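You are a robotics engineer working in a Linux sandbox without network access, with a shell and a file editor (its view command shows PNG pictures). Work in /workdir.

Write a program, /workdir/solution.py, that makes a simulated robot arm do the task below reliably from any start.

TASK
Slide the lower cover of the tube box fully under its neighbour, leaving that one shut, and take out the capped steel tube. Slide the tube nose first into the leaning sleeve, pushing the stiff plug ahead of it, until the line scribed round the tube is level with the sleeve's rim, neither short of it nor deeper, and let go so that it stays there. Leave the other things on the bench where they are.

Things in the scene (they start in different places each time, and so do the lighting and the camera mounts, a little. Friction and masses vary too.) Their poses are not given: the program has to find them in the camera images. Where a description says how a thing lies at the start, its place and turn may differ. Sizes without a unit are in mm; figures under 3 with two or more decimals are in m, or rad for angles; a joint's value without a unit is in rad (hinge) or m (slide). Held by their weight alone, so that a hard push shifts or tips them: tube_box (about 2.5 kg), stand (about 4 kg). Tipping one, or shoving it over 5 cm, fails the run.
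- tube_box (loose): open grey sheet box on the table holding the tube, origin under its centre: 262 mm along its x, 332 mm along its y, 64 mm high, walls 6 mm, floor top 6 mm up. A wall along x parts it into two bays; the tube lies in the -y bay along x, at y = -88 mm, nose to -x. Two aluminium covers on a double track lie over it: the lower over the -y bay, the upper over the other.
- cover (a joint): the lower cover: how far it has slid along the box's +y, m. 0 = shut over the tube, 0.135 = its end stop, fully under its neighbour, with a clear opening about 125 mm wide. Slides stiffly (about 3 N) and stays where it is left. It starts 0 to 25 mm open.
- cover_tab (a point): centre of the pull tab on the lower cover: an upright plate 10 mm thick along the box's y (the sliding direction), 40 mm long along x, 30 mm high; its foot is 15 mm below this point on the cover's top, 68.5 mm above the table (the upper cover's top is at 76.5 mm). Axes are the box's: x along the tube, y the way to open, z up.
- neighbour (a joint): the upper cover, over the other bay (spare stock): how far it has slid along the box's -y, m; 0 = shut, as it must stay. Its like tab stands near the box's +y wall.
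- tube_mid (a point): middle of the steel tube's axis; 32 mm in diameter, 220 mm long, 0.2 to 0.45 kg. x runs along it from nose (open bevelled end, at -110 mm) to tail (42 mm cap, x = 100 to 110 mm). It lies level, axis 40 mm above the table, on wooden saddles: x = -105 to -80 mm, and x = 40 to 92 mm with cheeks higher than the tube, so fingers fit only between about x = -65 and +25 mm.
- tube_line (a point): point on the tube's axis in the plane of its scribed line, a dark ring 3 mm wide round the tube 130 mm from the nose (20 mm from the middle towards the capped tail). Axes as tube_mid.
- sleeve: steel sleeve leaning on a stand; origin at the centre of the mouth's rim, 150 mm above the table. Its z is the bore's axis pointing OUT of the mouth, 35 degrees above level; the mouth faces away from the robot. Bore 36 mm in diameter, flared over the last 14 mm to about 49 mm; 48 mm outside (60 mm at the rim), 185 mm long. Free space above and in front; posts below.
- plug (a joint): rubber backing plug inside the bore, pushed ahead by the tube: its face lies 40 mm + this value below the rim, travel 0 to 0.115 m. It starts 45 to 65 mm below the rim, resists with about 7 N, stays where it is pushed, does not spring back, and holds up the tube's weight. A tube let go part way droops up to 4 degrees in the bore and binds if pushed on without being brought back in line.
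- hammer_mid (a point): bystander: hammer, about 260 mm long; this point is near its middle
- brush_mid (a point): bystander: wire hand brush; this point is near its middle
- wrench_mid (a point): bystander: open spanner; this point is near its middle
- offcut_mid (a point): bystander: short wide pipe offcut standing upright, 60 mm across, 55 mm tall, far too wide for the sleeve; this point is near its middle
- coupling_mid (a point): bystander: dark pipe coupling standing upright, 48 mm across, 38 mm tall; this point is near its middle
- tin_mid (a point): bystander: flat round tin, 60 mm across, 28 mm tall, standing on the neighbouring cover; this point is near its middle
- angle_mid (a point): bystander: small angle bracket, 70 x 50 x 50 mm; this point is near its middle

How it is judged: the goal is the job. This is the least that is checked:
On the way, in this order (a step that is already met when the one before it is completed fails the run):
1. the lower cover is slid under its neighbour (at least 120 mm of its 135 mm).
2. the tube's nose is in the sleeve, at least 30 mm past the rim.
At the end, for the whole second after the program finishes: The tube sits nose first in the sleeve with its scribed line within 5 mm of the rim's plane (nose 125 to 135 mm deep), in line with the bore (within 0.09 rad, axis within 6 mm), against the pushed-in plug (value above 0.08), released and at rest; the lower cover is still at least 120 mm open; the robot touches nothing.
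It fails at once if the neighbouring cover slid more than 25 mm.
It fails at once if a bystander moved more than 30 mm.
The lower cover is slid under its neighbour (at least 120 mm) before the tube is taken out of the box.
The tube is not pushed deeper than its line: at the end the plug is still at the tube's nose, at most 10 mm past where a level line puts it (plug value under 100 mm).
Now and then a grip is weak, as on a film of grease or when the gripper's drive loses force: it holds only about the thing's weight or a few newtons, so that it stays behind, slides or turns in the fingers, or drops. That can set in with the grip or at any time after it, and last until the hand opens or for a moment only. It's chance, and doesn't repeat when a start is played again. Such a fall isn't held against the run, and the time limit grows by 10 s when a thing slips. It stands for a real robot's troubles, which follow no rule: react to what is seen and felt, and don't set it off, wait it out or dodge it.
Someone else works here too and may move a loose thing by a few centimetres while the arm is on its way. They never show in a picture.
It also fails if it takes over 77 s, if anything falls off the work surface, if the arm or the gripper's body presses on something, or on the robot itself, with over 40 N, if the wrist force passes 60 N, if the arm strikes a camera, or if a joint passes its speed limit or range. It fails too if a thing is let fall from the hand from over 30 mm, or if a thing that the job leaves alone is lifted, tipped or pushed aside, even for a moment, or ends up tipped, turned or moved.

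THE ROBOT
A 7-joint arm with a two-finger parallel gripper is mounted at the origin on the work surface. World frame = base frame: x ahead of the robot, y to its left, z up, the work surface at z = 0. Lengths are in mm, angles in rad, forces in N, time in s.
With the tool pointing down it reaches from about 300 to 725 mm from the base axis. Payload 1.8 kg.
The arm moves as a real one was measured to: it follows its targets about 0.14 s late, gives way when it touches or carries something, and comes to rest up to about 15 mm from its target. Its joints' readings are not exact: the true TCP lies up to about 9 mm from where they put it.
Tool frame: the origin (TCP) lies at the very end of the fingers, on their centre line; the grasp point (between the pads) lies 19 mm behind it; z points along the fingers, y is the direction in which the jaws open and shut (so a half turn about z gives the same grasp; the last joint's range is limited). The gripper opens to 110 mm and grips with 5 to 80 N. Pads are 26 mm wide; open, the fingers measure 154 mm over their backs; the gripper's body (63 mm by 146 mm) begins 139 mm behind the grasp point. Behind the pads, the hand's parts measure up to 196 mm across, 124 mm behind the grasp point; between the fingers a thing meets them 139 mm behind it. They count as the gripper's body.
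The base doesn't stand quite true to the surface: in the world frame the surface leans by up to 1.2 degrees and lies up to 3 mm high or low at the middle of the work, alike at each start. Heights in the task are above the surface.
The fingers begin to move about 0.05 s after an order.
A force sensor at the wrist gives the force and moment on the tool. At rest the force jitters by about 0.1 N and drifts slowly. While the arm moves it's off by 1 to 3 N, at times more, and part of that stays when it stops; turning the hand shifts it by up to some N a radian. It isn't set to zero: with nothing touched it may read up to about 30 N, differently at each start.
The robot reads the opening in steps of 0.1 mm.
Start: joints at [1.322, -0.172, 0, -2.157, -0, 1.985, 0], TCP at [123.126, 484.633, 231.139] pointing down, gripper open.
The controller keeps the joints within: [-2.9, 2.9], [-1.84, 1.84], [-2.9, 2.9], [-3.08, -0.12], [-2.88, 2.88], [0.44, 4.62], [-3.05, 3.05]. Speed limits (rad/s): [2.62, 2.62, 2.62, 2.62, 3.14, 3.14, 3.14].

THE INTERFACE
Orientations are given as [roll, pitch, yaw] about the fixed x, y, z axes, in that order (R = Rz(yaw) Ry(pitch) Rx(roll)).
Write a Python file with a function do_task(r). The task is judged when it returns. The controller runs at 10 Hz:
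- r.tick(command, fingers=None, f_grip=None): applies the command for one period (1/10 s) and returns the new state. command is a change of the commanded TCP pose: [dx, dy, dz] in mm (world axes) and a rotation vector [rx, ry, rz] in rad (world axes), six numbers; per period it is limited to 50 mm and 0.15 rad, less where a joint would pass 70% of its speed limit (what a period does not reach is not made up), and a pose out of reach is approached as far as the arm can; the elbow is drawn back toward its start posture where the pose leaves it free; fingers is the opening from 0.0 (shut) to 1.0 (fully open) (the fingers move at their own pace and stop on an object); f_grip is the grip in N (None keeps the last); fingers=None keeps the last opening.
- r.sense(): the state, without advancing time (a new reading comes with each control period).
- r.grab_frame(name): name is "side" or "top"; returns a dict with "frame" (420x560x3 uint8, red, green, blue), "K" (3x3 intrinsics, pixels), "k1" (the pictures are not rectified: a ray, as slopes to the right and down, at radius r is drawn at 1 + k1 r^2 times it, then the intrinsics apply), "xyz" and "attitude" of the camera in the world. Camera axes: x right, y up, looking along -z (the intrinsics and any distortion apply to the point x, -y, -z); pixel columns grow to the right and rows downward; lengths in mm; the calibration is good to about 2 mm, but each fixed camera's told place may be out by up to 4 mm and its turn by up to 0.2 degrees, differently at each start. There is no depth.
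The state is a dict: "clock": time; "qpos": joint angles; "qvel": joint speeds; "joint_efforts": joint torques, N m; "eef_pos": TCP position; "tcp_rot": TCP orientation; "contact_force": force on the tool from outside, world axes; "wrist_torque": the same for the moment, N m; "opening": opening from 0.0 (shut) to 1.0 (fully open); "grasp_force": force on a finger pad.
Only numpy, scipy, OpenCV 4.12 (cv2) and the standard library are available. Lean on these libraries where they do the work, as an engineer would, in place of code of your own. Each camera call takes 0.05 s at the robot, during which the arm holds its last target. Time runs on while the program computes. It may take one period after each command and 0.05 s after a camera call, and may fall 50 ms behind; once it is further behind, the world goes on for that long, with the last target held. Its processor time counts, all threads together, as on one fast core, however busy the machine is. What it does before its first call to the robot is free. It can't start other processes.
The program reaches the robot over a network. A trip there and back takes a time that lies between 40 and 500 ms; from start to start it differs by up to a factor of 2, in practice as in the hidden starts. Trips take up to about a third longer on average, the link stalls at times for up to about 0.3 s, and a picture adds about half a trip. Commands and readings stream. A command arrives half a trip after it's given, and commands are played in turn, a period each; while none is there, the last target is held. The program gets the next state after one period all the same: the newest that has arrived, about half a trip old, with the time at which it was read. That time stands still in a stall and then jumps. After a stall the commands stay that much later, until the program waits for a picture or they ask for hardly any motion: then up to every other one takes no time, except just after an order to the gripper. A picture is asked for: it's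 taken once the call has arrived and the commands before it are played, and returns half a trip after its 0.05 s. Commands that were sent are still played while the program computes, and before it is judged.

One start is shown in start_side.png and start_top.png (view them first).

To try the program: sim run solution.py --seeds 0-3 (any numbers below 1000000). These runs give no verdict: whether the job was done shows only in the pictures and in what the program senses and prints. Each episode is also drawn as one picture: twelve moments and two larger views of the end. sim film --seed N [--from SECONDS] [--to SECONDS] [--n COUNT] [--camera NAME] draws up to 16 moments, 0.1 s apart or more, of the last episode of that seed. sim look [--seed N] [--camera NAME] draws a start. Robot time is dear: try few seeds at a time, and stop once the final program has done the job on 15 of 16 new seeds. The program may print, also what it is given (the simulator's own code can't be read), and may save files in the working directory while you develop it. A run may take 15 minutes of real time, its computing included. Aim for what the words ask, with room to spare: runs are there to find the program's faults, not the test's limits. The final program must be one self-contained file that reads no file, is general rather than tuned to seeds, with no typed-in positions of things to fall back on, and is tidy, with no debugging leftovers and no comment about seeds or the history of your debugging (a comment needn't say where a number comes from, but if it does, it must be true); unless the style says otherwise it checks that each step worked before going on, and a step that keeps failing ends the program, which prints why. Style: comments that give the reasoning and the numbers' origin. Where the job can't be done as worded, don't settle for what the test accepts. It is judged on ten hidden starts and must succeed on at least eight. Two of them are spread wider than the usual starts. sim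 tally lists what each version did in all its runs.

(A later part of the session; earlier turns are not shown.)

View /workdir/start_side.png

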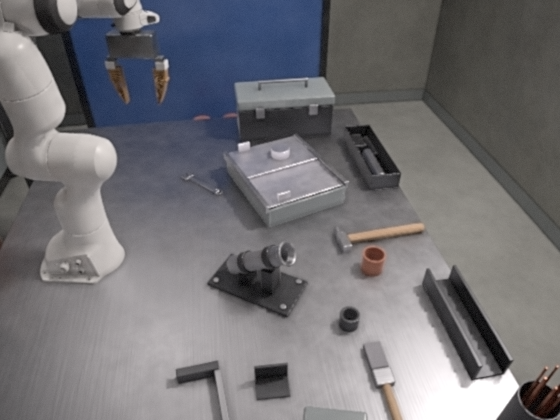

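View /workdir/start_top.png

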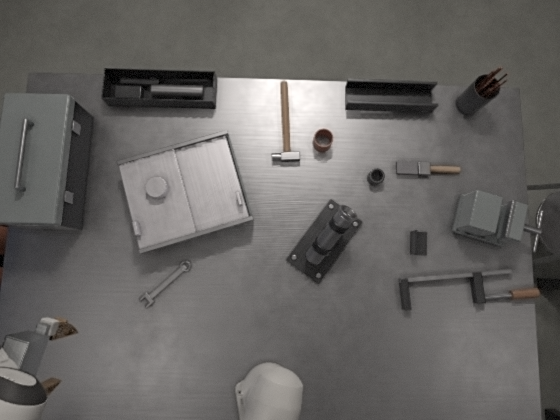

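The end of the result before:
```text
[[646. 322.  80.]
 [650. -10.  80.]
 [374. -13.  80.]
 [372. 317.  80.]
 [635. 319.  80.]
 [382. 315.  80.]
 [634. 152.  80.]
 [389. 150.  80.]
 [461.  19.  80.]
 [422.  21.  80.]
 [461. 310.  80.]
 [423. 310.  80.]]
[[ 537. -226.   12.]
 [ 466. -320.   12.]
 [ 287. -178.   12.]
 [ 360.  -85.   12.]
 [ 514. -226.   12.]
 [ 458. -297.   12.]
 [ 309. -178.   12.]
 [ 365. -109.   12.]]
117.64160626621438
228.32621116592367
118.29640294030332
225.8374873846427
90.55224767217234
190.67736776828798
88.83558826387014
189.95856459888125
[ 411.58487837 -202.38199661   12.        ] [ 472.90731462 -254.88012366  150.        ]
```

```bash
cd /workdir; cat > vis.py <<'E'
import numpy as np, cv2
from scipy.optimize import least_squares
from scipy.spatial.transform import Rotation as Rot
cv2.setNumThreads(1)
X, Y, Z = np.eye(3)
TABLE_R=np.eye(3); TABLE_P=np.zeros(3)
LEAN=np.radians(35)
BORE=np.array([np.cos(LEAN),0,np.sin(LEAN)])
def unit(v): return v/np.linalg.norm(v,axis=-1,keepdims=True)
def rot_z(a):
    c,s=np.cos(a),np.sin(a); return np.array([[c,-s,0],[s,c,0],[0,0,1]])
class View:
    def __init__(self, shot):
        self.rgb=shot['frame']
        self.grey=np.log(shot['frame'].astype(np.float32).mean(2)+12)
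        K=np.asarray(shot['K']);self.f,self.c,self.k1=K[[0,1],[0,1]],K[:2,2],shot['k1']
        self.pos=np.array(shot['xyz'],float)
        self.R=Rot.from_euler('xyz',shot['attitude']).as_matrix()*[1,-1,-1]
    def project(self,P):
        q=(P-self.pos)@self.R; u=q[...,:2]/q[...,2:]
        return u*(1+self.k1*(u*u).sum(-1,keepdims=True))*self.f+self.c
    def sample(self,uv):
        m=uv.reshape(-1,uv.shape[-2],2).astype(np.float32)
        return cv2.remap(self.grey,m,None,cv2.INTER_CUBIC,borderMode=cv2.BORDER_REPLICATE).reshape(uv.shape[:-1])
def on_table(pose):
    return TABLE_R@rot_z(pose[2]), TABLE_P+TABLE_R@[pose[0],pose[1],0]
NK=5
class Edges:
    def __init__(s): s.P=[];s.B=[];s.W=[];s.tag=[]
    def add(s,P,B,w,tag):
        s.P.append(P);s.B.append(np.broadcast_to(B,(len(P),3)));s.W.append(np.full(len(P),w));s.tag+=[tag]*len(P)
    def line(s,a,b,n,bright=0.,w=1.,tag=''):
        t=((np.arange(n*NK)+.5)/(n*NK)).reshape(n,NK,1)
        s.add(np.asarray(a)*(1-t)+np.asarray(b)*t,bright,w,tag)
    def arc(s,c,axis,r,toward,half,n,along=0.,out=0.,w=1.,tag=''):
        u=unit(toward-axis*(toward@axis));v=np.cross(axis,u)
        t=(((np.arange(n*NK)+.5)/(n*NK)*2-1)*half).reshape(n,NK,1)
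        d=np.cos(t)*u+np.sin(t)*v
        s.add(c+r*d,along*axis+out*d[:,NK//2],w,tag)
    def flanks(s,c,axis,r,s0,s1,eye,n,out=0.,w=1.,tag=''):
        side=unit(np.cross(axis,eye-c))
        for d in(side,-side): s.line(c+s0*axis+r*d,c+s1*axis+r*d,n,out*d,w,tag)
    def done(s): return np.concatenate(s.P),np.concatenate(s.B),np.concatenate(s.W)
def profiles(view,P,B,reach):
    uv=view.project(P)
    tan=unit(np.gradient(uv,axis=1)+1e-9);nrm=tan[...,::-1]*[1,-1]
    off=np.arange(-reach-1,reach+1.01,.5)
    g=view.sample(uv[:,:,None]+nrm[:,:,None]*off[:,None]).mean(1)
    g=g[:,2:]-g[:,:-2]
    m=NK//2
    sign=np.sign(((view.project(P[:,m]+B)-uv[:,m])*nrm[:,m]).sum(-1).round(6))[:,None]
    return uv[:,m],nrm[:,m],off[1:-1],np.where(sign==0,abs(g),g*sign)
def match(view,P,B,reach):
    uv,n,off,g=profiles(view,P,B,reach)
    peak=(g[:,1:-1]>=g[:,:-2])&(g[:,1:-1]>g[:,2:])
    k=np.argmax(np.where(peak,g[:,1:-1],0)*np.exp(-.5*(off[1:-1]/(.6*reach))**2),1)+1
    i=np.arange(len(k));a,b,c=g[i,k-1],g[i,k],g[i,k+1]
    d=off[k]+.25*np.clip((a-c)/np.minimum(a-2*b+c,-1e-9),-1,1)
    st=np.where(peak[i,k-1],np.clip((b-.012)/.06,0,1),0)
    return uv+n*d[:,None],n,st,d
def fit(views,model,place,x0,prior,reaches,mean=None):
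    """place(x,i)->R,p ; model(eye,i)->Edges"""
    x=np.array(x0,float);mean=x.copy() if mean is None else mean
    for reach in reaches:
        obs=[]
        for i,v in enumerate(views):
            R,p=place(x,i);P,B,W=model((v.pos-p)@R,i).done()
            t,n,st,d=match(v,P@R.T+p,B@R.T,reach)
            obs.append((P[:,NK//2],t,n,st*W,W))
        def dist(x):
            out=[]
            for i,(v,(P,t,n,_,_)) in enumerate(zip(views,obs)):
                R,p=place(x,i);out.append(((v.project(P@R.T+p)-t)*n).sum(1))
            return np.concatenate(out)
        w=np.concatenate([o[3] for o in obs]);d0=dist(x)
        J=np.stack([(dist(x+e*1e-3)-d0)/1e-3 for e in np.eye(len(x))],1)
        step=np.zeros(len(x));sc=max(.5,.3*reach)
        for _ in range(5):
            d=d0+J@step;k=w/(1+(d/sc)**2)/.7**2
            H=J.T@(J*k[:,None])+np.diag(prior**-2.)
            step=-np.linalg.solve(H,J.T@(k*d0)+(x-mean)/prior**2)
        x=x+step
    good=w*np.exp(-.5*((d0+J@step)/.7)**2)
    parts=np.split(good,np.cumsum([len(o[4]) for o in obs])[:-1])
    return x,np.array([g.sum()/o[4].sum() for g,o in zip(parts,obs)]),np.linalg.inv(H)
G=dict(ro=137.,ri=125.,rz=80.,seam=-4.,tabx=-70.,taby=-150.,ntaby=155.,
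 pl=115.,pw=60.,pz=12.,bl=95.,bw=45.,bz=16.,br=7.,mx=80.,b0=-38.,b1=-55.,b2=-130.,b3=-147.,rb=28.,mz=150.,rr=30.,end=-185.,rs=24.)
def box_edges(eye,i=0,g=G):
    e=Edges()
    for s in(-1,1):
        e.line([s*g['ro'],-166,g['rz']],[s*g['ro'],166,g['rz']],8,tag='ro%d'%s)
        e.line([s*g['ri'],-150,g['rz']],[s*g['ri'],166,g['rz']],8,tag='ri%d'%s)
    e.line([-120,166,76.5],[120,166,76.5],6,tag='far')
    e.line([-120,g['seam'],76.5],[120,g['seam'],76.5],6,Y,w=2,tag='seam')
    e.line([-125,-166,64],[125,-166,64],6,tag='near')
    if eye[1]<-500:
        e.line([-125,-166,0],[125,-166,0],6,tag='foot')
        for s in(-1,1): e.line([s*131,-166,3],[s*131,-166,60],2,tag='corner%d'%s)
    t=g['tabx'];y=g['ntaby']
    e.line([t-18,y+5,106.5],[t+18,y+5,106.5],1,tag='nt')
    for s in(-1,1): e.line([t+s*20,y-5,80],[t+s*20,y-5,106],1,tag='nts%d'%s) if eye[1]<-500 else None
    return e
def stand_edges(eye,i=0,g=G):
    """origin under the mouth"""
    e=Edges();m=np.array([0,0,g['mz']]);c=-g['mx']
    for s in(-1,1):
        zl=0 if s*eye[1]>g['pw'] else g['pz']
        e.line([c-g['pl'],s*g['pw'],zl],[c+g['pl'],s*g['pw'],zl],8,s*Y,tag='long%d'%s)
        zl=0 if s*(eye[0]-c)>g['pl'] else g['pz']
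        e.line([c+s*g['pl'],-g['pw'],zl],[c+s*g['pl'],g['pw'],zl],4,s*X,tag='short%d'%s)
        for t in(-1,1): e.arc(np.array([c+t*g['bl'],s*g['bw'],g['bz']]),Z,g['br'],X,np.pi,4,out=-1,tag='bolt')
    v=eye-m
    for k,sg in(('b0',1),('b1',-1),('b2',1),('b3',-1)):
        r=g['rs'] if (sg*(v@BORE)>0) else g['rb']
        e.arc(m+g[k]*BORE,BORE,r,v,1.1,3,along=sg,tag=k)
    e.arc(m+g['end']*BORE,BORE,g['rs'],v,1.2,3,along=1,tag='end')
    e.arc(m,BORE,g['rr'],-v,1.7,5,tag='rim')
    e.flanks(m,BORE,g['rs'],-125,-60,eye,3,tag='fl')
    return e
def plan_view(view,z,xs,ys):
    P=np.stack(np.broadcast_arrays(xs[:,None],ys[None],z),-1)
    return view.sample(view.project(P@TABLE_R.T+TABLE_P))
def search(view,edges,z,yaws,keep,cell=4.):
    """Flat search"""
    P,B,W=edges.done();flat=(abs(P[:,:,2]-z)<20).all(1);P,B,W=P[flat],B[flat],W[flat]
    d=abs(P[:,-1]-P[:,0]);ax=(d[:,0]>d[:,1]).astype(int)
    cells=np.rint(P[:,NK//2,:2]/cell).astype(int)
    pad=abs(cells).max()+1;xs=np.arange(0,1000,cell);ys=np.arange(-750,750,cell)
    plan=cv2.GaussianBlur(plan_view(view,z,xs,ys),(0,0),.6)
    found=[]
    for yaw in yaws:
        n=int(560/cell);c,s=np.cos(yaw),np.sin(yaw);N=n+pad
        M=np.array([[c,s,0],[-s,c,0]]);M[:,2]=np.array([750/cell,480/cell])-M[:,:2]@[N,N]
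        im=cv2.warpAffine(plan,M,(2*N,2*N),flags=cv2.INTER_LINEAR|cv2.WARP_INVERSE_MAP,borderMode=cv2.BORDER_REPLICATE)
        L=int(np.median(d.max(1))/cell)|1
        gr=[np.tanh(cv2.blur(cv2.Sobel(im,-1,0,1,ksize=1),(L,1))/.06),np.tanh(cv2.blur(cv2.Sobel(im,-1,1,0,ksize=1),(1,L))/.06)]
        maps={(a,sg):(abs(gr[a]) if sg==0 else sg*gr[a]) for a in(0,1) for sg in(-1,0,1)}
        tot=np.zeros((2*n,2*n),np.float32)
        for (i,j),a,b,w in zip(cells,ax,B,W):
            cv2.scaleAdd(maps[a,np.sign(b[a])][pad+i:pad+i+2*n,pad+j:pad+j+2*n],w,tot,tot)
        for _ in range(2):
            _,top,_,(j,i)=cv2.minMaxLoc(tot);cv2.circle(tot,(j,i),3,0,-1)
            found.append((top/W.sum(),np.array([*(np.array([480,0])+rot_z(yaw)[:2,:2]@[i-n,j-n]*cell),yaw])))
    found.sort(key=lambda f:-f[0])
    return found[:keep]
def placed(x,i):
    R,p=on_table(x);return R,p+x[3+3*i:6+3*i]
PRIOR=np.array([50,50,.3]+[3.]*6)
def locate(views,model,z,keep=5):
    c=search(views[0],model(np.array([0,0,1200.])),z,np.radians(np.arange(-72,73,3)),keep)
    res=[fit(views,model,placed,np.r_[p,np.zeros(6)],PRIOR,(5,4,3,2,1.5)) for s,p in c]
    return max(res,key=lambda r:r[1].sum()),c,res
E
cat > dbg.py <<'E'
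from vis import *
import pickle,time
def views(i):
    d=pickle.load(open(f'd/s{i}.pkl','rb'));return [View(d[n][0]) for n in('top','side')]
def overlay(v,R,p,model,h,z,i=0,ctr=None,draw=True):
    P,B,W=model((v.pos-p)@R,i).done();uv=v.project(P@R.T+p).reshape(-1,2)
    u=(uv.max(0)+uv.min(0))//2 if ctr is None else v.project(ctr).round()
    M=np.array([[z,0,-(u[0]-h)*z],[0,z,-(u[1]-h)*z]],float)
    im=cv2.warpAffine(v.rgb[:,:,::-1].copy(),M,(2*h*z,2*h*z),flags=cv2.INTER_CUBIC)
    im=cv2.normalize(im,None,0,255,cv2.NORM_MINMAX)
    if draw:
      for q in (uv-u+h)*z: cv2.circle(im,tuple(int(a) for a in q.round()),1 if z>3 else 0,(0,0,255),-1)
    return im
def grid(ims,n):
    ims=ims+[ims[0]*0]*(-len(ims)%n)
    return np.vstack([np.hstack(ims[i:i+n]) for i in range(0,len(ims),n)])
E
cat > t1.py <<'E'
from dbg import *
np.set_printoptions(precision=2,suppress=True,linewidth=200)
out={};A=[];Bm=[]
for s in range(20):
    V=views(s)
    for nm,m,z,L,h in(('box',box_edges,77,A,80),('stand',stand_edges,12,Bm,60)):
        t=time.process_time();(x,sc,_),c,res=locate(V,m,z)
        print(s,nm,x,sc,'%.2f'%c[0][0],np.array([r[1].sum() for r in res]),'%.2f'%(time.process_time()-t));out[s,nm]=x
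        L+=[overlay(V[i],*placed(x,i),m,h,2) for i in(0,1)]
pickle.dump(out,open('d/poses.pkl','wb'))
cv2.imwrite('d/a.png',grid(A,6));cv2.imwrite('d/b.png',grid(Bm,8))
E
export OMP_NUM_THREADS=1; python3 t1.py
```

```text
0 box [472.25 226.09   0.2    0.84   1.38   0.81  -0.84  -1.4   -2.05] [0.79 0.67] 0.89 [1.46 1.46 1.1  1.46 1.27] 0.30
0 stand [ 461.36 -185.05   -0.61    0.09    0.6     0.43   -0.09   -0.61   -4.21] [0.73 0.52] 0.99 [1.25 1.25 1.25 1.25 1.24] 0.35
1 box [483.39 317.44   0.5   -3.64   0.75  -1.67   3.67  -0.76  -2.74] [0.8  0.73] 0.89 [1.51 1.51 1.53 1.51 1.5 ] 0.33
1 stand [ 549.6  -271.4    -0.45   -0.96    3.32   -1.28    0.93   -3.34   -5.04] [0.74 0.58] 0.91 [1.32 1.32 1.32 1.32 1.32] 0.39
2 box [546.48 285.08   0.25  -1.18  -0.51   0.08   1.19   0.49   0.7 ] [0.71 0.65] 0.90 [1.36 1.36 1.35 1.31 1.27] 0.34
2 stand [466.21 -96.84  -0.36  -2.4   -1.36  -0.65   2.41   1.35  -2.08] [0.75 0.54] 0.95 [1.29 1.29 1.29 1.29 1.29] 0.38
3 box [535.31 207.38  -0.25  -0.53   2.04   1.42   0.55  -2.07   0.86] [0.79 0.75] 0.83 [1.54 1.26 1.54 1.53 1.53] 0.34
3 stand [ 538.29 -272.23   -0.18   -1.04   -1.23   -0.03    1.07    1.28   -3.2 ] [0.74 0.57] 0.87 [1.3 1.3 1.3 1.3 1.3] 0.38
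4 box [476.95 151.47   0.26  -0.41   2.09  -1.69   0.4   -2.11  -2.5 ] [0.75 0.71] 0.85 [1.46 1.12 1.33 1.45 1.02] 0.33
4 stand [ 578.65 -214.76   -0.53   -0.84    1.66   -0.37    0.83   -1.67   -4.19] [0.76 0.58] 0.92 [1.34 1.34 1.34 1.34 1.34] 0.38
5 box [473.34 331.65  -0.17   0.77   0.18   1.13  -0.78  -0.2    3.02] [0.81 0.71] 0.84 [1.53 1.53 1.34 1.46 1.53] 0.32
5 stand [ 572.31 -213.25   -0.24   -0.54    0.13   -1.35    0.52   -0.16   -2.61] [0.77 0.64] 1.00 [1.41 1.41 1.41 1.41 1.41] 0.37
6 box [513.41 159.53   0.01  -0.21  -0.28  -1.4    0.18   0.28   0.23] [0.74 0.61] 0.78 [1.32 1.27 1.35 0.71 1.31] 0.34
6 stand [ 475.34 -250.72   -0.67   -0.08   -1.63   -0.07    0.06    1.63   -1.39] [0.77 0.54] 0.99 [1.31 1.31 1.31 1.31 1.31] 0.25
7 box [566.56 234.65  -0.1    1.39  -0.06   0.26  -1.37   0.05  -0.03] [0.75 0.61] 0.84 [1.36 1.36 1.31 0.93 0.57] 0.17
7 stand [ 579.51 -353.94   -0.37    0.34   -0.84   -1.32   -0.37    0.81   -3.66] [0.76 0.63] 0.97 [1.38 1.38 1.39 1.38 1.38] 0.20
8 box [546.92 184.75  -0.     0.35   2.63   0.12  -0.34  -2.64  -1.92] [0.74 0.77] 0.86 [1.5  1.51 1.5  1.18 1.51] 0.17
8 stand [ 471.83 -247.     -0.47   -0.77    0.98   -1.36    0.78   -0.96   -4.6 ] [0.78 0.6 ] 1.00 [1.38 1.38 1.38 1.38 1.38] 0.20
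9 box [497.79 157.81  -0.     3.9    1.83   2.32  -3.9   -1.86  -0.65] [0.75 0.68] 0.82 [1.42 1.43 1.42 1.27 1.42] 0.18
9 stand [ 431.63 -254.37   -0.6     3.16    0.28   -0.97   -3.16   -0.27   -4.23] [0.76 0.54] 1.00 [1.3 1.3 1.3 1.3 1.3] 0.19
10 box [563.97 223.79  -0.06   0.55  -1.06   1.99  -0.57   1.05   0.39] [0.77 0.7 ] 0.82 [1.46 1.02 1.48 1.48 0.94] 0.17
10 stand [ 506.07 -231.92   -0.69   -1.76   -1.02    0.18    1.72    0.98   -1.52] [0.7  0.59] 0.91 [1.29 1.29 1.28 1.29 1.28] 0.19
11 box [465.24 323.62   0.03  -2.18   0.02  -0.74   2.19  -0.03   2.83] [0.71 0.59] 0.85 [1.3  1.3  1.2  1.21 1.3 ] 0.18
11 stand [ 552.36 -356.27   -0.26   -2.55    0.43   -0.26    2.55   -0.43   -2.55] [0.7  0.59] 0.81 [1.29 1.29 1.29 1.29 1.29] 0.19
12 box [561.3  256.23   0.21   0.21   1.47   1.59  -0.22  -1.48  -0.41] [0.82 0.67] 0.85 [1.49 1.48 1.2  0.4  0.45] 0.17
12 stand [ 411.98 -315.99   -0.45    0.63    2.18   -0.62   -0.64   -2.21   -4.42] [0.71 0.53] 0.97 [1.24 1.24 1.24 1.24 0.91] 0.19
13 box [530.45 225.87   0.06   2.4    2.12   1.79  -2.42  -2.14  -1.3 ] [0.85 0.78] 0.85 [1.43 1.63 1.63 1.63 1.46] 0.16
13 stand [ 573.83 -339.61   -0.48    2.28    1.88   -0.75   -2.29   -1.88   -4.52] [0.76 0.55] 0.95 [1.32 1.32 1.32 1.   1.32] 0.19
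14 box [516.16  80.6    0.23  -0.13   3.52   0.19   0.14  -3.52  -3.61] [0.7  0.66] 0.88 [1.35 1.35 1.16 1.36 0.93] 0.30
14 stand [ 548.48 -286.46   -0.42    0.82    2.17   -0.84   -0.81   -2.18   -4.79] [0.77 0.55] 0.96 [1.31 1.31 1.32 1.32 1.31] 0.34
15 box [596.03 285.32   0.29  -0.61   0.75  -0.93   0.61  -0.75  -1.65] [0.75 0.6 ] 0.89 [1.35 1.28 1.23 1.35 1.05] 0.30
15 stand [ 446.09 -257.08   -0.26   -0.75    1.07   -0.91    0.77   -1.07   -3.84] [0.73 0.48] 0.88 [1.21 1.2  1.21 0.7  1.21] 0.35
16 box [533.07 154.07  -0.16  -1.75   2.55  -0.18   1.78  -2.56   1.89] [0.79 0.71] 0.90 [1.5  1.3  1.5  1.5  1.49] 0.30
16 stand [ 539.66 -250.07   -0.45   -2.59    0.83   -1.23    2.6    -0.84   -2.96] [0.78 0.53] 0.96 [1.3  1.3  1.3  1.3  1.12] 0.35
17 box [567.63 287.7    0.1   -2.61   1.04  -2.4    2.63  -1.04  -0.44] [0.73 0.67] 0.89 [1.4  1.3  1.4  1.39 1.4 ] 0.31
17 stand [ 435.47 -214.04   -0.57   -2.55    0.39    0.17    2.56   -0.43   -3.37] [0.73 0.48] 0.99 [1.21 1.21 1.21 1.21 1.21] 0.34
18 box [525.19 159.96   0.11  -1.41  -0.19  -1.98   1.39   0.2   -0.27] [0.75 0.66] 0.86 [1.3  1.41 1.41 1.3  1.31] 0.30
18 stand [ 446.6  -246.19   -0.69    0.15   -0.41   -0.39   -0.11    0.44   -1.79] [0.74 0.56] 1.00 [1.3  1.3  1.3  1.3  1.31] 0.34
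19 box [477.98 299.53   0.12   1.14   1.26  -0.17  -1.17  -1.26  -0.24] [0.84 0.67] 0.85 [1.51 1.51 1.51 1.51 0.36] 0.30
19 stand [ 603.88 -278.06   -0.36    0.39    1.94   -1.59   -0.41   -2.01   -3.78] [0.76 0.59] 0.97 [1.34 1.34 1.34 1.35 1.35] 0.35
```

View /workdir/d/a.png

```bash
cd /workdir; cat > avg.py <<'E'
from dbg import *
import sys
po=pickle.load(open('d/poses.pkl','rb'));VV=[views(s) for s in range(20)]
def avg(nm,i,o,u,v,us,vs):
    acc=0
    for s in range(20):
        R,p=placed(po[s,nm],i);P=np.array(o)+us[None,:,None]*u+vs[:,None,None]*v
        g=VV[s][i].sample(VV[s][i].project(P@R.T+p));acc=acc+(g-g.mean())
    im=cv2.cvtColor(cv2.normalize(acc,None,0,255,cv2.NORM_MINMAX).astype(np.uint8),8)
    for k,a in enumerate(us):
        if abs(a/10-round(a/10))<1e-6: im[:6+10*(round(a)%50==0),k]=(0,0,255); (round(a)%50==0) and cv2.putText(im,'%d'%round(a),(k-10,28),0,.4,(0,255,255))
    for k,a in enumerate(vs):
        if abs(a/10-round(a/10))<1e-6: im[k,:6+10*(round(a)%50==0)]=(0,0,255); (round(a)%50==0) and cv2.putText(im,'%d'%round(a),(18,k+4),0,.4,(0,255,255))
    return im
a=np.arange(-200,200,.5);b=np.arange(-270,50,.5)
cv2.imwrite('d/c.png',grid([avg('box',0,[0,0,78],X,Y,a,-a),avg('box',1,[0,0,78],X,Y,a,-a)],2))
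c=np.arange(-90,90,.5)
cv2.imwrite('d/e.png',grid([avg('stand',0,[0,0,14],X,Y,b,-c),avg('stand',1,[0,0,14],X,Y,b,-c),avg('stand',0,[0,0,150],BORE,Y,b,-c),avg('stand',1,[0,0,150],BORE,unit(Y+np.cross(BORE,Y)),b,-c)],2))
E
python3 avg.py
```

View /workdir/d/c.png

View /workdir/d/e.png

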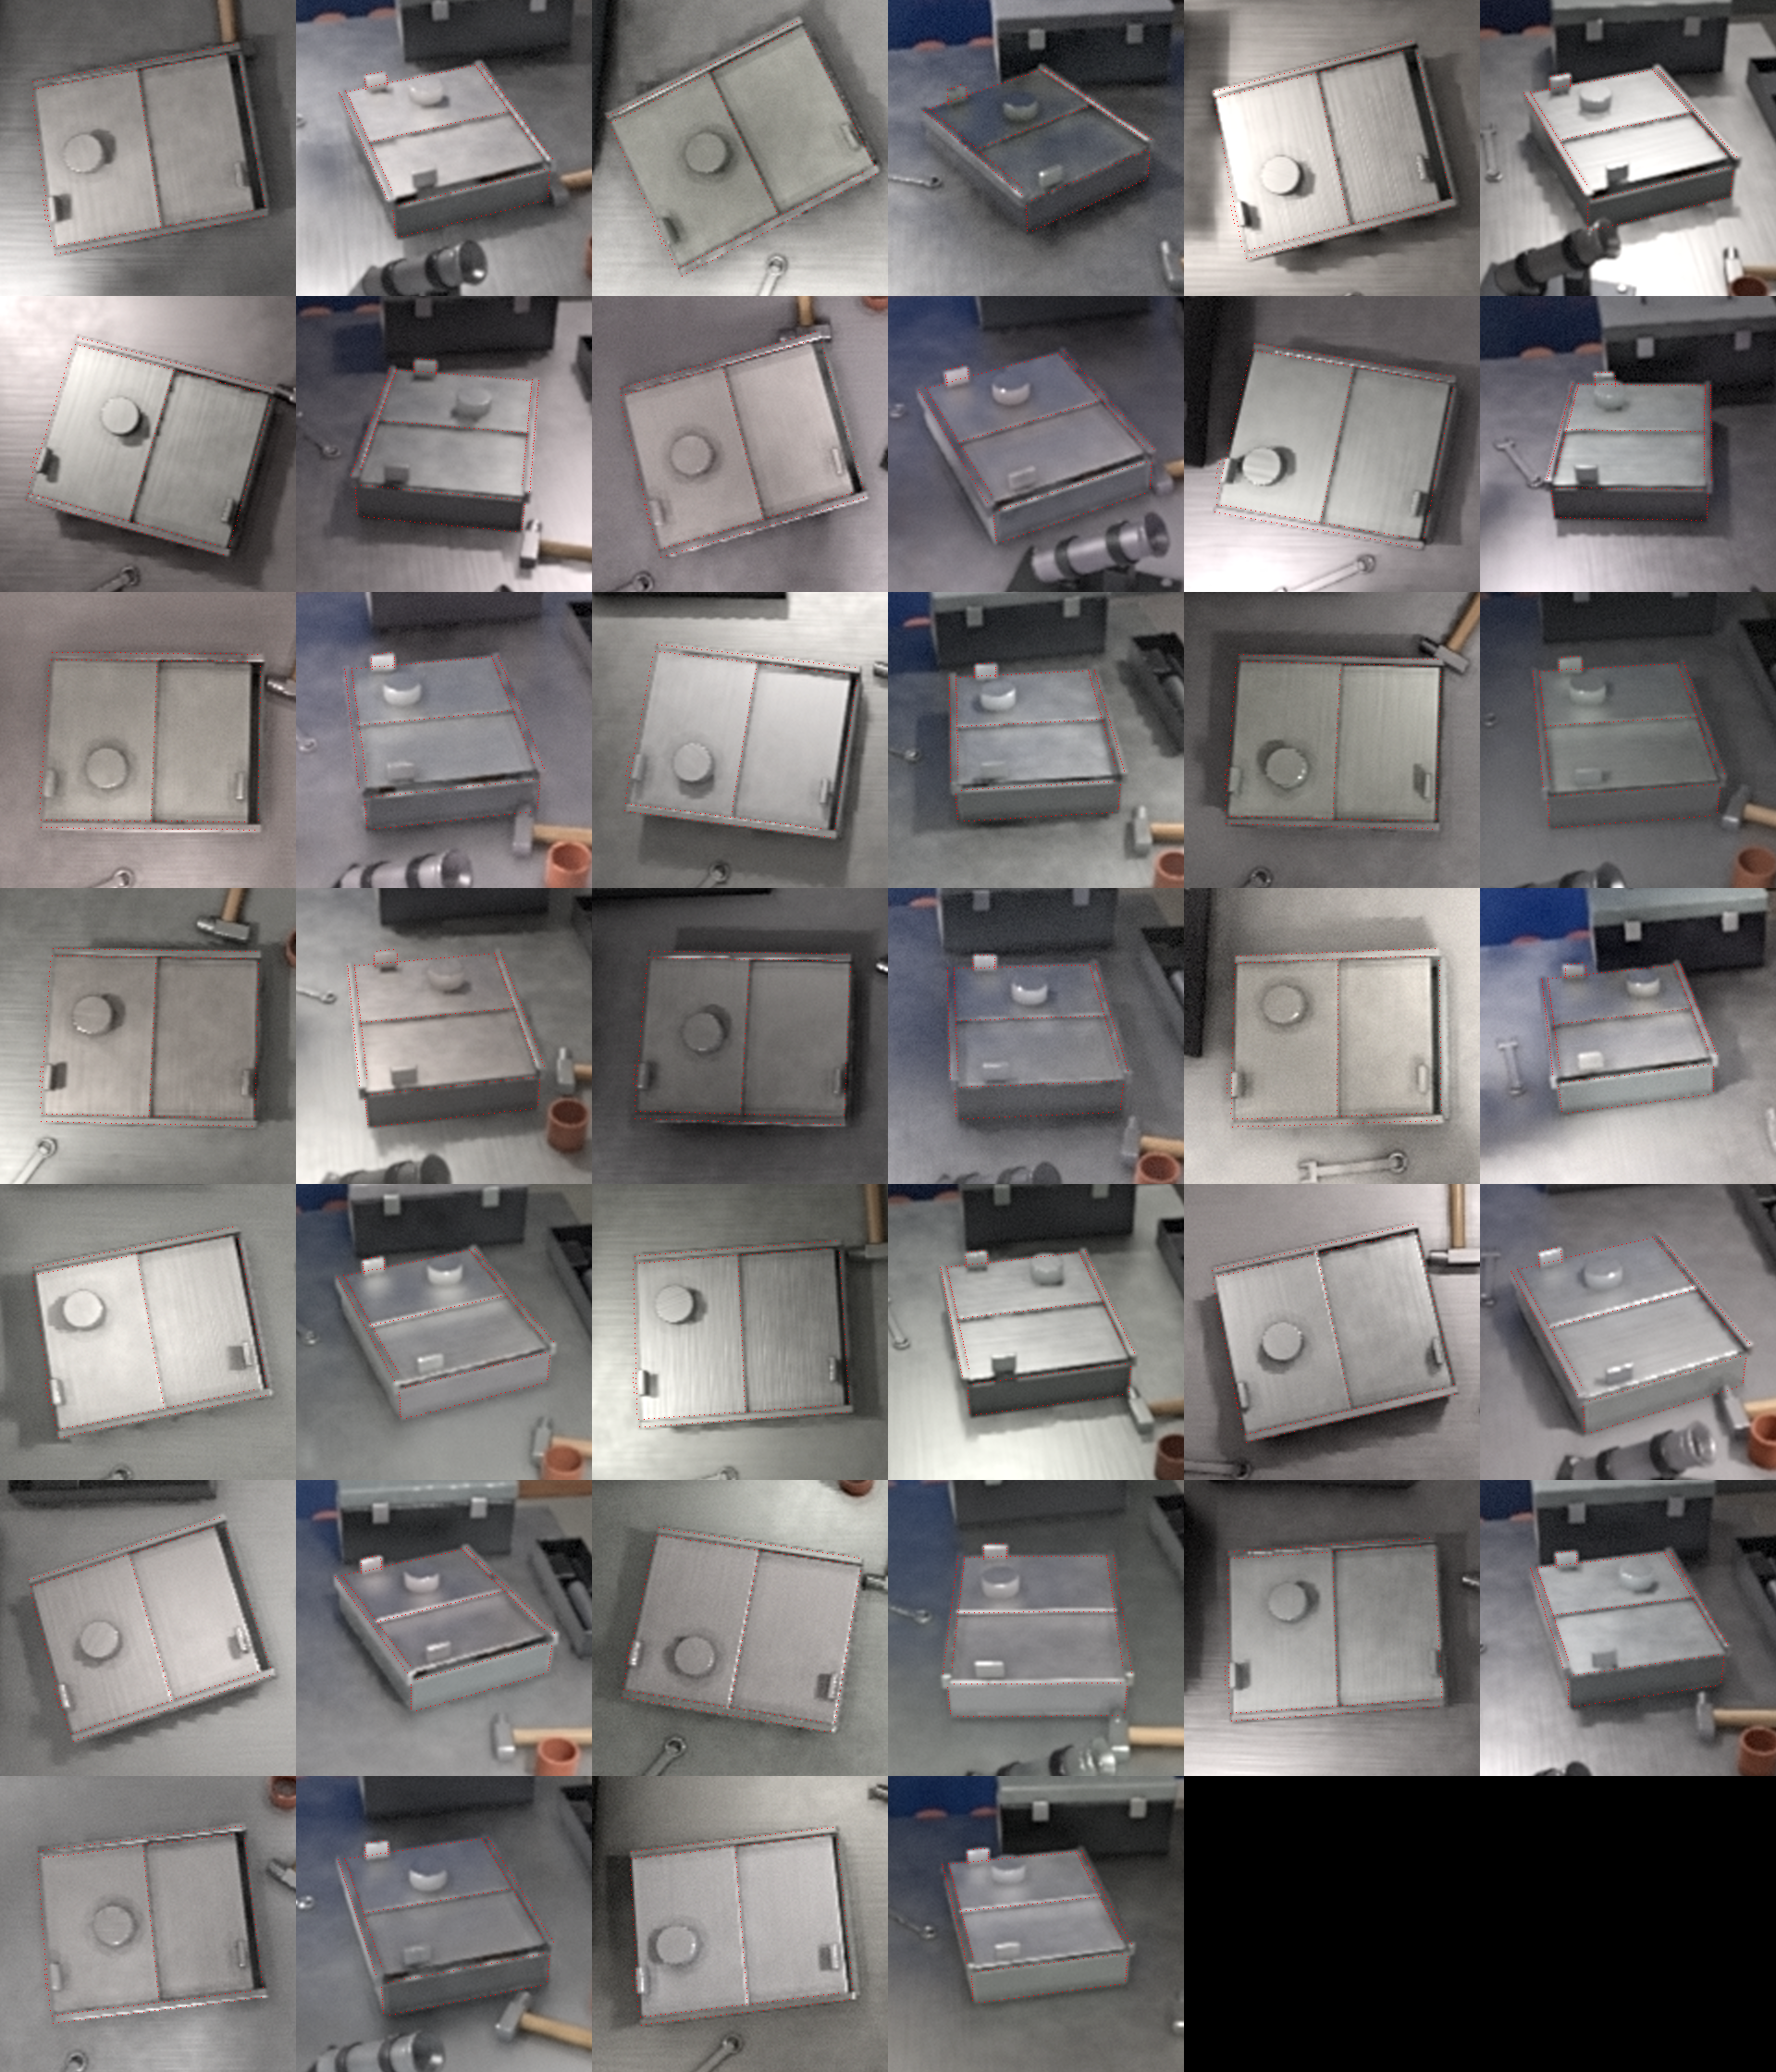

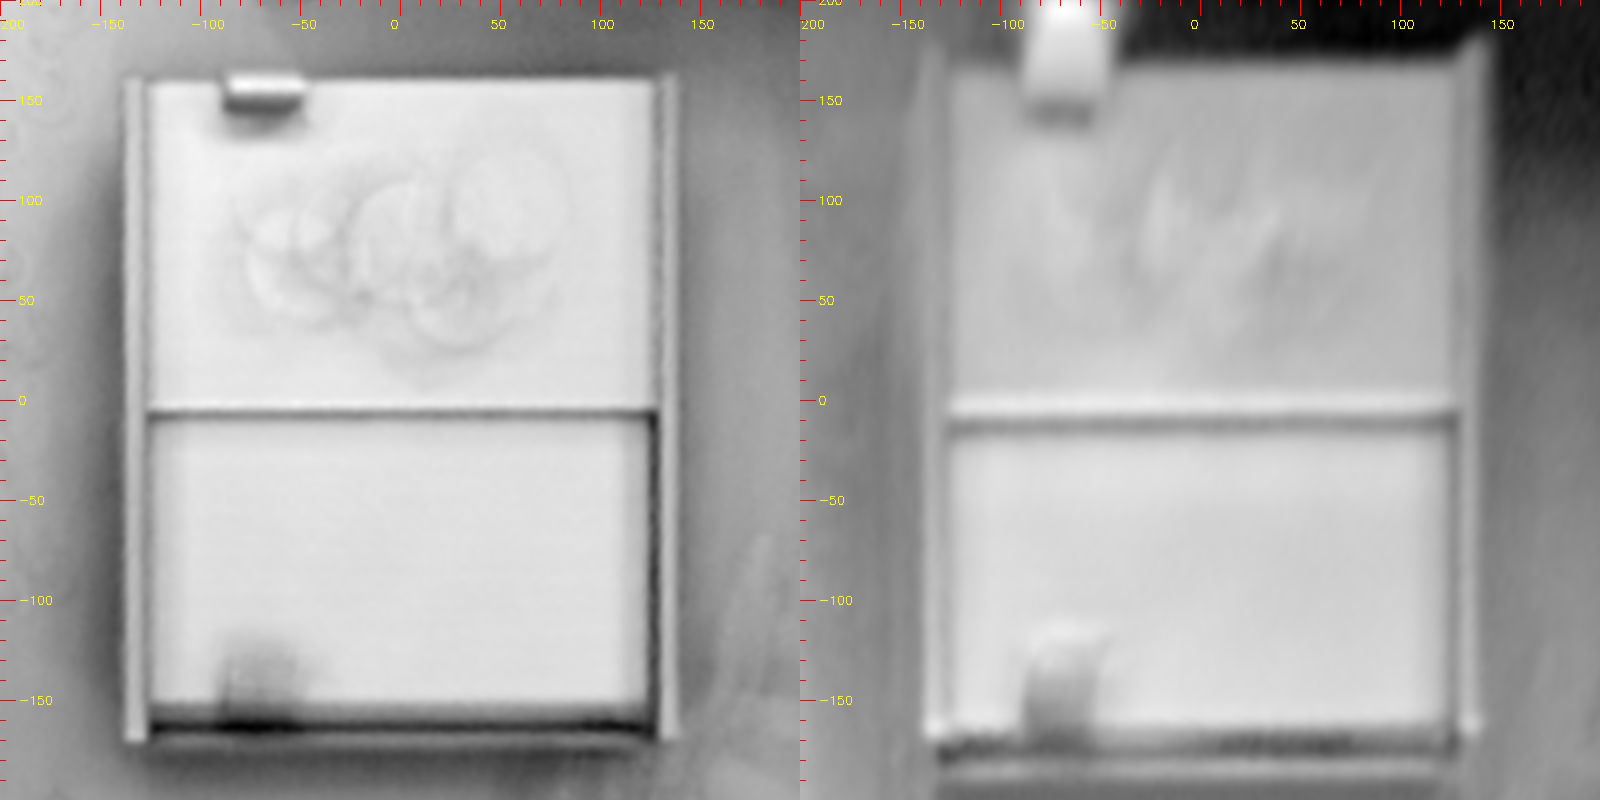

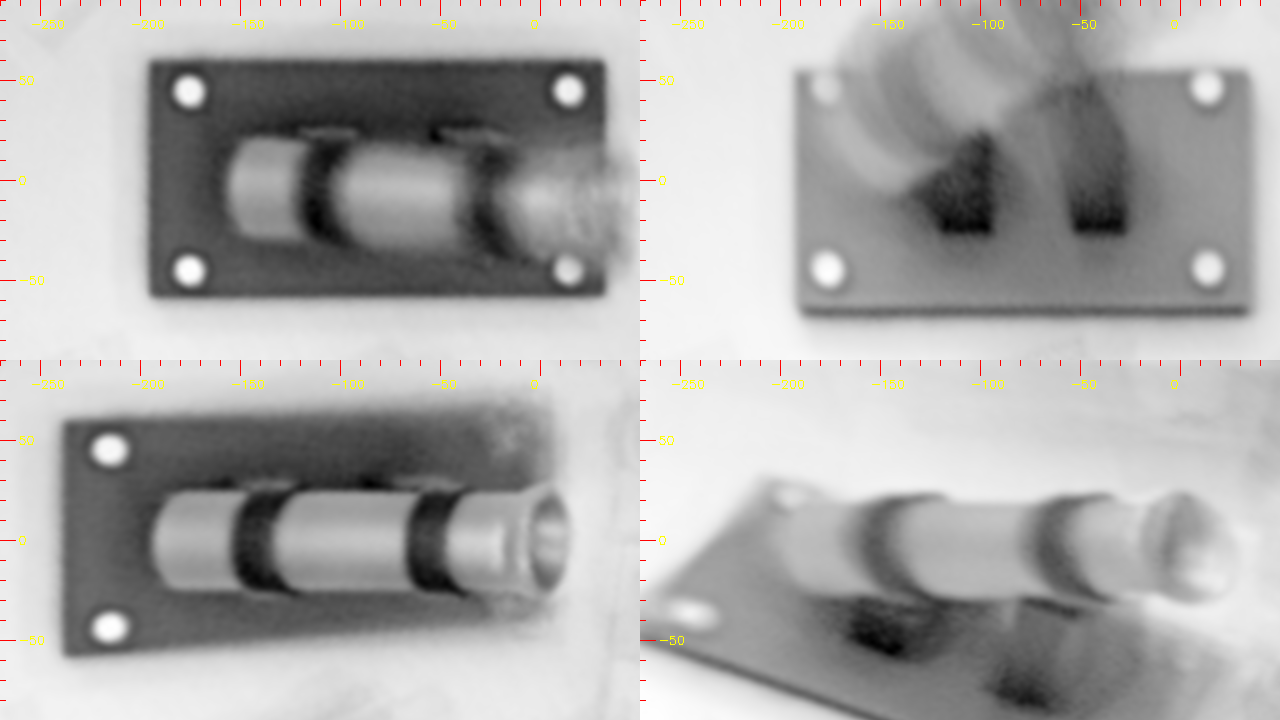

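```bash
cd /workdir; cat > bundle.py <<'E'
from dbg import *
import vis,copy
np.set_printoptions(precision=2,suppress=True,linewidth=200)
po=pickle.load(open('d/poses.pkl','rb'));VV=[views(s) for s in range(20)]
g0=dict(G);g0.update(seam=-1,ntaby=157,tx=0,ty=0,tz=0,b0=-33,b1=-52,b2=-122,b3=-142,pz=10)
keys=[k for k in g0 if k not in('mz','taby','rr')]
gx=np.array([g0[k] for k in keys],float);gm=gx.copy();gs=np.array([1. if k in('rs','end') else 10. for k in keys])
loc=[np.r_[po[s,'box'][:3]+[0,-3,0],po[s,'stand'][:3],np.zeros(12)] for s in range(20)]
lp=np.array([1e3]*6+[2,2,2,.1,.1,.1]*2)
def geo(s,l,gx):
    g=dict(g0);g.update(zip(keys,gx));TR=Rot.from_rotvec(np.radians([g['tx'],g['ty'],0])).as_matrix();TP=np.array([500,0,g['tz']])-TR@[500,0,0]
    for i in(0,1):
        v=copy.copy(VV[s][i]);e=l[6+6*i:12+6*i];v.pos=v.pos+e[:3];v.R=Rot.from_rotvec(np.radians(e[3:])).as_matrix()@v.R
        for m,q,q0 in((box_edges,l[:3],po[s,'box']),(stand_edges,l[3:6],po[s,'stand'])):
            R=TR@rot_z(q[2]);p=TP+TR@[q[0],q[1],0];R0,p0=on_table(q0);E=m((VV[s][i].pos-p0)@R0,i,g);P,B,W=E.done()
            yield v,P@R.T+p,B@R.T,W,E.tag
for reach in(3,3,2.5,2,2,1.5,1.5):
    H=np.diag(gs**-2.);b=(gx-gm)/gs**2;keep=[];st={}
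    for s in range(20):
        ob=[]
        for k,(v,P,B,W,tag) in enumerate(geo(s,loc[s],gx)):
            m=match(v,P,B,reach);ob.append((m,W))
            for t,a,d in zip(tag,m[2],m[3]):st.setdefault((k//2,t),[]).append((a,d))
        f=lambda l,g:np.concatenate([((v.project(P[:,2])-m[0])*m[1]).sum(1) for (v,P,_,_,_),(m,W) in zip(geo(s,l,g),ob)])
        d=f(loc[s],gx);w=np.concatenate([m[2]*W for m,W in ob])/(1+(d/(.3*reach))**2)/.5**2
        Jl=np.stack([(f(loc[s]+e*1e-3,gx)-d)*1e3 for e in np.eye(18)],1);Jg=np.stack([(f(loc[s],gx+e*1e-3)-d)*1e3 for e in np.eye(len(gx))],1)
        A=Jl.T@(Jl*w[:,None])+np.diag(lp**-2.);C=Jl.T@(Jg*w[:,None]);a=Jl.T@(w*d)+np.r_[np.zeros(6),loc[s][6:]]/lp**2
        H+=Jg.T@(Jg*w[:,None])-C.T@np.linalg.solve(A,C);b+=Jg.T@(w*d)-C.T@np.linalg.solve(A,a);keep.append((A,C,a))
    dg=-np.linalg.solve(H,b);gx+=dg
    for s,(A,C,a) in enumerate(keep):loc[s]=loc[s]-np.linalg.solve(A,a+C@dg)
    print({k:round(float(v),2) for k,v in zip(keys,gx)})
print(np.sqrt(np.diag(np.linalg.inv(H))))
print(np.array(loc)[:,6:].mean(0),np.array(loc)[:,6:].std(0))
for k,v in st.items():
    a,d=np.array(v).T;m=(a*d).sum()/a.sum();print(k,'%.2f %.2f %.2f'%(a.mean(),m,np.sqrt((a*(d-m)**2).sum()/a.sum())))
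E
export OMP_NUM_THREADS=1; time python3 bundle.py
```

```text
{'ro': 137.83, 'ri': 126.16, 'rz': 79.2, 'seam': -1.37, 'tabx': -70.65, 'ntaby': 154.34, 'pl': 115.06, 'pw': 60.01, 'pz': 9.88, 'bl': 95.43, 'bw': 45.26, 'bz': 15.24, 'br': 7.09, 'mx': 82.2, 'b0': -35.72, 'b1': -56.12, 'b2': -123.02, 'b3': -142.7, 'rb': 25.8, 'end': -183.7, 'rs': 24.14, 'tx': 0.13, 'ty': -0.2, 'tz': -7.12}
{'ro': 138.42, 'ri': 126.76, 'rz': 79.21, 'seam': -1.8, 'tabx': -71.05, 'ntaby': 153.12, 'pl': 115.3, 'pw': 59.91, 'pz': 10.1, 'bl': 95.77, 'bw': 45.33, 'bz': 15.89, 'br': 7.29, 'mx': 83.56, 'b0': -37.48, 'b1': -57.94, 'b2': -123.68, 'b3': -143.99, 'rb': 25.28, 'end': -183.89, 'rs': 24.5, 'tx': 0.29, 'ty': -0.26, 'tz': -11.59}
{'ro': 138.85, 'ri': 126.91, 'rz': 79.38, 'seam': -2.04, 'tabx': -71.2, 'ntaby': 152.56, 'pl': 115.4, 'pw': 59.83, 'pz': 10.19, 'bl': 95.88, 'bw': 45.34, 'bz': 16.22, 'br': 7.36, 'mx': 84.14, 'b0': -38.02, 'b1': -58.27, 'b2': -123.88, 'b3': -144.28, 'rb': 25.73, 'end': -184.06, 'rs': 24.72, 'tx': 0.37, 'ty': -0.27, 'tz': -13.16}
{'ro': 139.19, 'ri': 126.86, 'rz': 79.58, 'seam': -2.17, 'tabx': -71.27, 'ntaby': 152.23, 'pl': 115.41, 'pw': 59.78, 'pz': 10.21, 'bl': 95.89, 'bw': 45.33, 'bz': 16.33, 'br': 7.39, 'mx': 84.36, 'b0': -38.21, 'b1': -58.51, 'b2': -123.84, 'b3': -144.5, 'rb': 25.78, 'end': -184.11, 'rs': 24.78, 'tx': 0.4, 'ty': -0.26, 'tz': -13.35}
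{'ro': 139.41, 'ri': 126.78, 'rz': 79.82, 'seam': -2.26, 'tabx': -71.29, 'ntaby': 152.08, 'pl': 115.41, 'pw': 59.76, 'pz': 10.27, 'bl': 95.88, 'bw': 45.32, 'bz': 16.43, 'br': 7.4, 'mx': 84.45, 'b0': -38.29, 'b1': -58.59, 'b2': -123.84, 'b3': -144.57, 'rb': 25.82, 'end': -184.15, 'rs': 24.79, 'tx': 0.41, 'ty': -0.25, 'tz': -13.42}
{'ro': 139.41, 'ri': 126.59, 'rz': 80.22, 'seam': -2.35, 'tabx': -71.24, 'ntaby': 151.83, 'pl': 115.32, 'pw': 59.72, 'pz': 10.31, 'bl': 95.81, 'bw': 45.28, 'bz': 16.47, 'br': 7.39, 'mx': 84.5, 'b0': -38.28, 'b1': -58.71, 'b2': -123.72, 'b3': -144.64, 'rb': 25.76, 'end': -184.1, 'rs': 24.8, 'tx': 0.4, 'ty': -0.26, 'tz': -12.72}
{'ro': 139.39, 'ri': 126.45, 'rz': 80.62, 'seam': -2.45, 'tabx': -71.19, 'ntaby': 151.64, 'pl': 115.27, 'pw': 59.7, 'pz': 10.32, 'bl': 95.77, 'bw': 45.25, 'bz': 16.51, 'br': 7.39, 'mx': 84.53, 'b0': -38.3, 'b1': -58.76, 'b2': -123.66, 'b3': -144.66, 'rb': 25.75, 'end': -184.08, 'rs': 24.8, 'tx': 0.4, 'ty': -0.26, 'tz': -12.29}
[0.14 0.13 0.65 0.16 0.45 0.42 0.12 0.1  0.3  0.11 0.1  0.22 0.07 0.18 0.24 0.39 0.26 0.44 0.45 0.28 0.11 0.03 0.06 0.64]
[ 0.13  1.54  0.49  0.11 -0.01  0.02 -0.13 -1.54 -0.47 -0.1   0.01 -0.01] [0.75 0.89 1.21 0.05 0.04 0.05 0.75 0.89 0.9  0.04 0.04 0.05]
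(0, 'ro-1') 0.95 0.06 0.37
(0, 'ri-1') 1.00 -0.07 0.51
(0, 'ro1') 0.93 -0.01 0.27
(0, 'ri1') 1.00 -0.04 0.48
(0, 'far') 0.92 -0.63 0.51
(0, 'seam') 1.00 0.10 0.25
(0, 'near') 1.00 0.39 0.55
(0, 'nt') 0.96 -0.23 0.38
(0, 'long-1') 1.00 -0.12 0.17
(0, 'short-1') 1.00 0.08 0.25
(0, 'bolt') 0.97 0.08 0.26
(0, 'long1') 1.00 0.12 0.22
(0, 'short1') 0.84 -0.08 0.52
(0, 'b0') 1.00 -0.25 0.51
(0, 'b1') 1.00 0.00 0.16
(0, 'b2') 1.00 -0.09 0.47
(0, 'b3') 1.00 0.02 0.13
(0, 'end') 1.00 0.02 0.24
(0, 'rim') 0.96 0.06 0.41
(0, 'fl') 0.97 -0.03 0.35
(1, 'ro-1') 0.86 0.12 0.57
(1, 'ri-1') 0.83 0.10 0.62
(1, 'ro1') 0.86 -0.17 0.80
(1, 'ri1') 0.93 -0.02 0.56
(1, 'far') 0.85 0.50 0.73
(1, 'seam') 0.99 -0.18 0.24
(1, 'near') 0.97 0.27 0.92
(1, 'foot') 0.93 -0.34 0.52
(1, 'corner-1') 0.92 0.21 0.44
(1, 'corner1') 0.86 -0.60 0.52
(1, 'nt') 1.00 0.69 0.45
(1, 'nts-1') 0.89 0.41 0.48
(1, 'nts1') 0.94 -0.33 0.54
(1, 'long-1') 1.00 0.29 0.20
(1, 'short-1') 1.00 -0.14 0.23
(1, 'bolt') 0.94 -0.08 0.38
(1, 'long1') 0.66 0.01 0.62
(1, 'short1') 1.00 -0.02 0.27
(1, 'b0') 0.93 0.09 0.52
(1, 'b1') 1.00 0.00 0.18
(1, 'b2') 0.97 0.05 0.43
(1, 'b3') 1.00 -0.02 0.20
(1, 'end') 0.81 -0.07 0.81
(1, 'rim') 0.91 0.28 0.47
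(1, 'fl') 0.93 -0.35 0.66

real	0m19.944s
user	0m19.803s
sys	0m0.106s
```

```bash
cd /workdir; python3 - <<'E'
s=open('vis.py').read()
s=s.replace("e.line([-120,166,76.5],[120,166,76.5]","e.line([-120,g['far'],76.5],[120,g['far'],76.5]").replace("e.line([-125,-166,64],[125,-166,64]","e.line([-125,g['near'],g['nz']],[125,g['near'],g['nz']]").replace("G=dict(","G=dict(far=163.,near=-166.,nz=64.,fz=0.,sz=76.5,")
s=s.replace("e.line([-125,-166,0],[125,-166,0]","e.line([-125,-166,g['fz']],[125,-166,g['fz']]").replace("g['seam'],76.5]","g['seam'],g['sz']]")
open('vis.py','w').write(s)
s=open('bundle.py').read()
s=s.replace("/.5**2","/1.5**2").replace("('mz','taby','rr')","('mz','taby')").replace("('rs','end') else","('rs','end','near') else").replace("(3,3,2.5,2,2,1.5,1.5)","(3,3,2.5,2,2,1.5,1.5,1.5)")
open('bundle.py','w').write(s)
E
export OMP_NUM_THREADS=1; time python3 bundle.py | tail -n +7
```

```text
{'far': 158.7, 'near': -165.45, 'nz': 65.43, 'fz': -4.7, 'sz': 71.7, 'ro': 138.36, 'ri': 125.23, 'rz': 77.34, 'seam': -4.13, 'tabx': -70.84, 'ntaby': 146.25, 'pl': 114.5, 'pw': 59.46, 'pz': 9.13, 'bl': 95.08, 'bw': 44.91, 'bz': 15.77, 'br': 7.35, 'mx': 85.47, 'b0': -40.55, 'b1': -61.04, 'b2': -125.22, 'b3': -146.2, 'rb': 25.26, 'rr': 26.27, 'end': -185.05, 'rs': 24.57, 'tx': 0.8, 'ty': -0.17, 'tz': -1.89}
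{'far': 158.68, 'near': -165.44, 'nz': 65.47, 'fz': -4.71, 'sz': 71.69, 'ro': 138.37, 'ri': 125.13, 'rz': 77.68, 'seam': -4.14, 'tabx': -70.82, 'ntaby': 146.23, 'pl': 114.51, 'pw': 59.47, 'pz': 9.09, 'bl': 95.07, 'bw': 44.91, 'bz': 15.77, 'br': 7.35, 'mx': 85.49, 'b0': -40.55, 'b1': -61.06, 'b2': -125.2, 'b3': -146.22, 'rb': 25.26, 'rr': 26.24, 'end': -185.05, 'rs': 24.57, 'tx': 0.8, 'ty': -0.17, 'tz': -1.89}
[1.24 0.93 0.98 1.35 0.84 0.35 0.35 1.74 1.09 1.23 1.51 0.32 0.27 0.95 0.29 0.28 0.67 0.2  0.61 0.82 1.18 0.83 1.31 1.3  0.75 0.71 0.3  0.09 0.15 1.13]
[ 0.16  0.06  0.04  0.01 -0.01  0.01 -0.16 -0.06 -0.03 -0.01  0.01  0.  ] [0.66 0.58 0.26 0.03 0.04 0.01 0.66 0.58 0.58 0.04 0.02 0.02]
(0, 'ro-1') 0.95 0.02 0.41
(0, 'ri-1') 1.00 -0.15 0.44
(0, 'ro1') 0.94 0.03 0.31
(0, 'ri1') 1.00 -0.07 0.47
(0, 'far') 0.95 -0.03 0.47
(0, 'seam') 1.00 0.01 0.18
(0, 'near') 0.97 0.05 0.45
(0, 'nt') 0.96 0.01 0.35
(0, 'long-1') 1.00 -0.18 0.19
(0, 'short-1') 1.00 0.09 0.26
(0, 'bolt') 0.97 0.07 0.27
(0, 'long1') 1.00 0.01 0.25
(0, 'short1') 0.84 -0.18 0.53
(0, 'b0') 1.00 -0.29 0.48
(0, 'b1') 1.00 -0.05 0.14
(0, 'b2') 1.00 -0.11 0.44
(0, 'b3') 1.00 -0.02 0.13
(0, 'end') 1.00 -0.01 0.25
(0, 'rim') 0.99 0.20 0.46
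(0, 'fl') 0.97 0.13 0.37
(1, 'ro-1') 0.86 0.20 0.59
(1, 'ri-1') 0.81 0.11 0.56
(1, 'ro1') 0.85 -0.20 0.69
(1, 'ri1') 0.93 -0.00 0.59
(1, 'far') 0.83 0.15 0.50
(1, 'seam') 0.99 -0.02 0.21
(1, 'near') 0.99 0.00 0.59
(1, 'foot') 0.93 -0.10 0.56
(1, 'corner-1') 0.90 -0.03 0.39
(1, 'corner1') 0.86 -0.41 0.56
(1, 'nt') 1.00 -0.23 0.42
(1, 'nts-1') 0.93 0.36 0.47
(1, 'nts1') 0.94 -0.28 0.58
(1, 'long-1') 1.00 0.23 0.24
(1, 'short-1') 1.00 -0.19 0.25
(1, 'bolt') 0.94 -0.06 0.37
(1, 'long1') 0.64 -0.03 0.57
(1, 'short1') 1.00 0.01 0.32
(1, 'b0') 0.92 0.11 0.49
(1, 'b1') 1.00 0.05 0.21
(1, 'b2') 0.96 0.06 0.48
(1, 'b3') 1.00 0.01 0.22
(1, 'end') 0.82 -0.06 0.85
(1, 'rim') 0.92 -0.08 0.56
(1, 'fl') 0.91 -0.40 0.64

real	0m24.081s
user	0m23.899s
sys	0m0.109s
```

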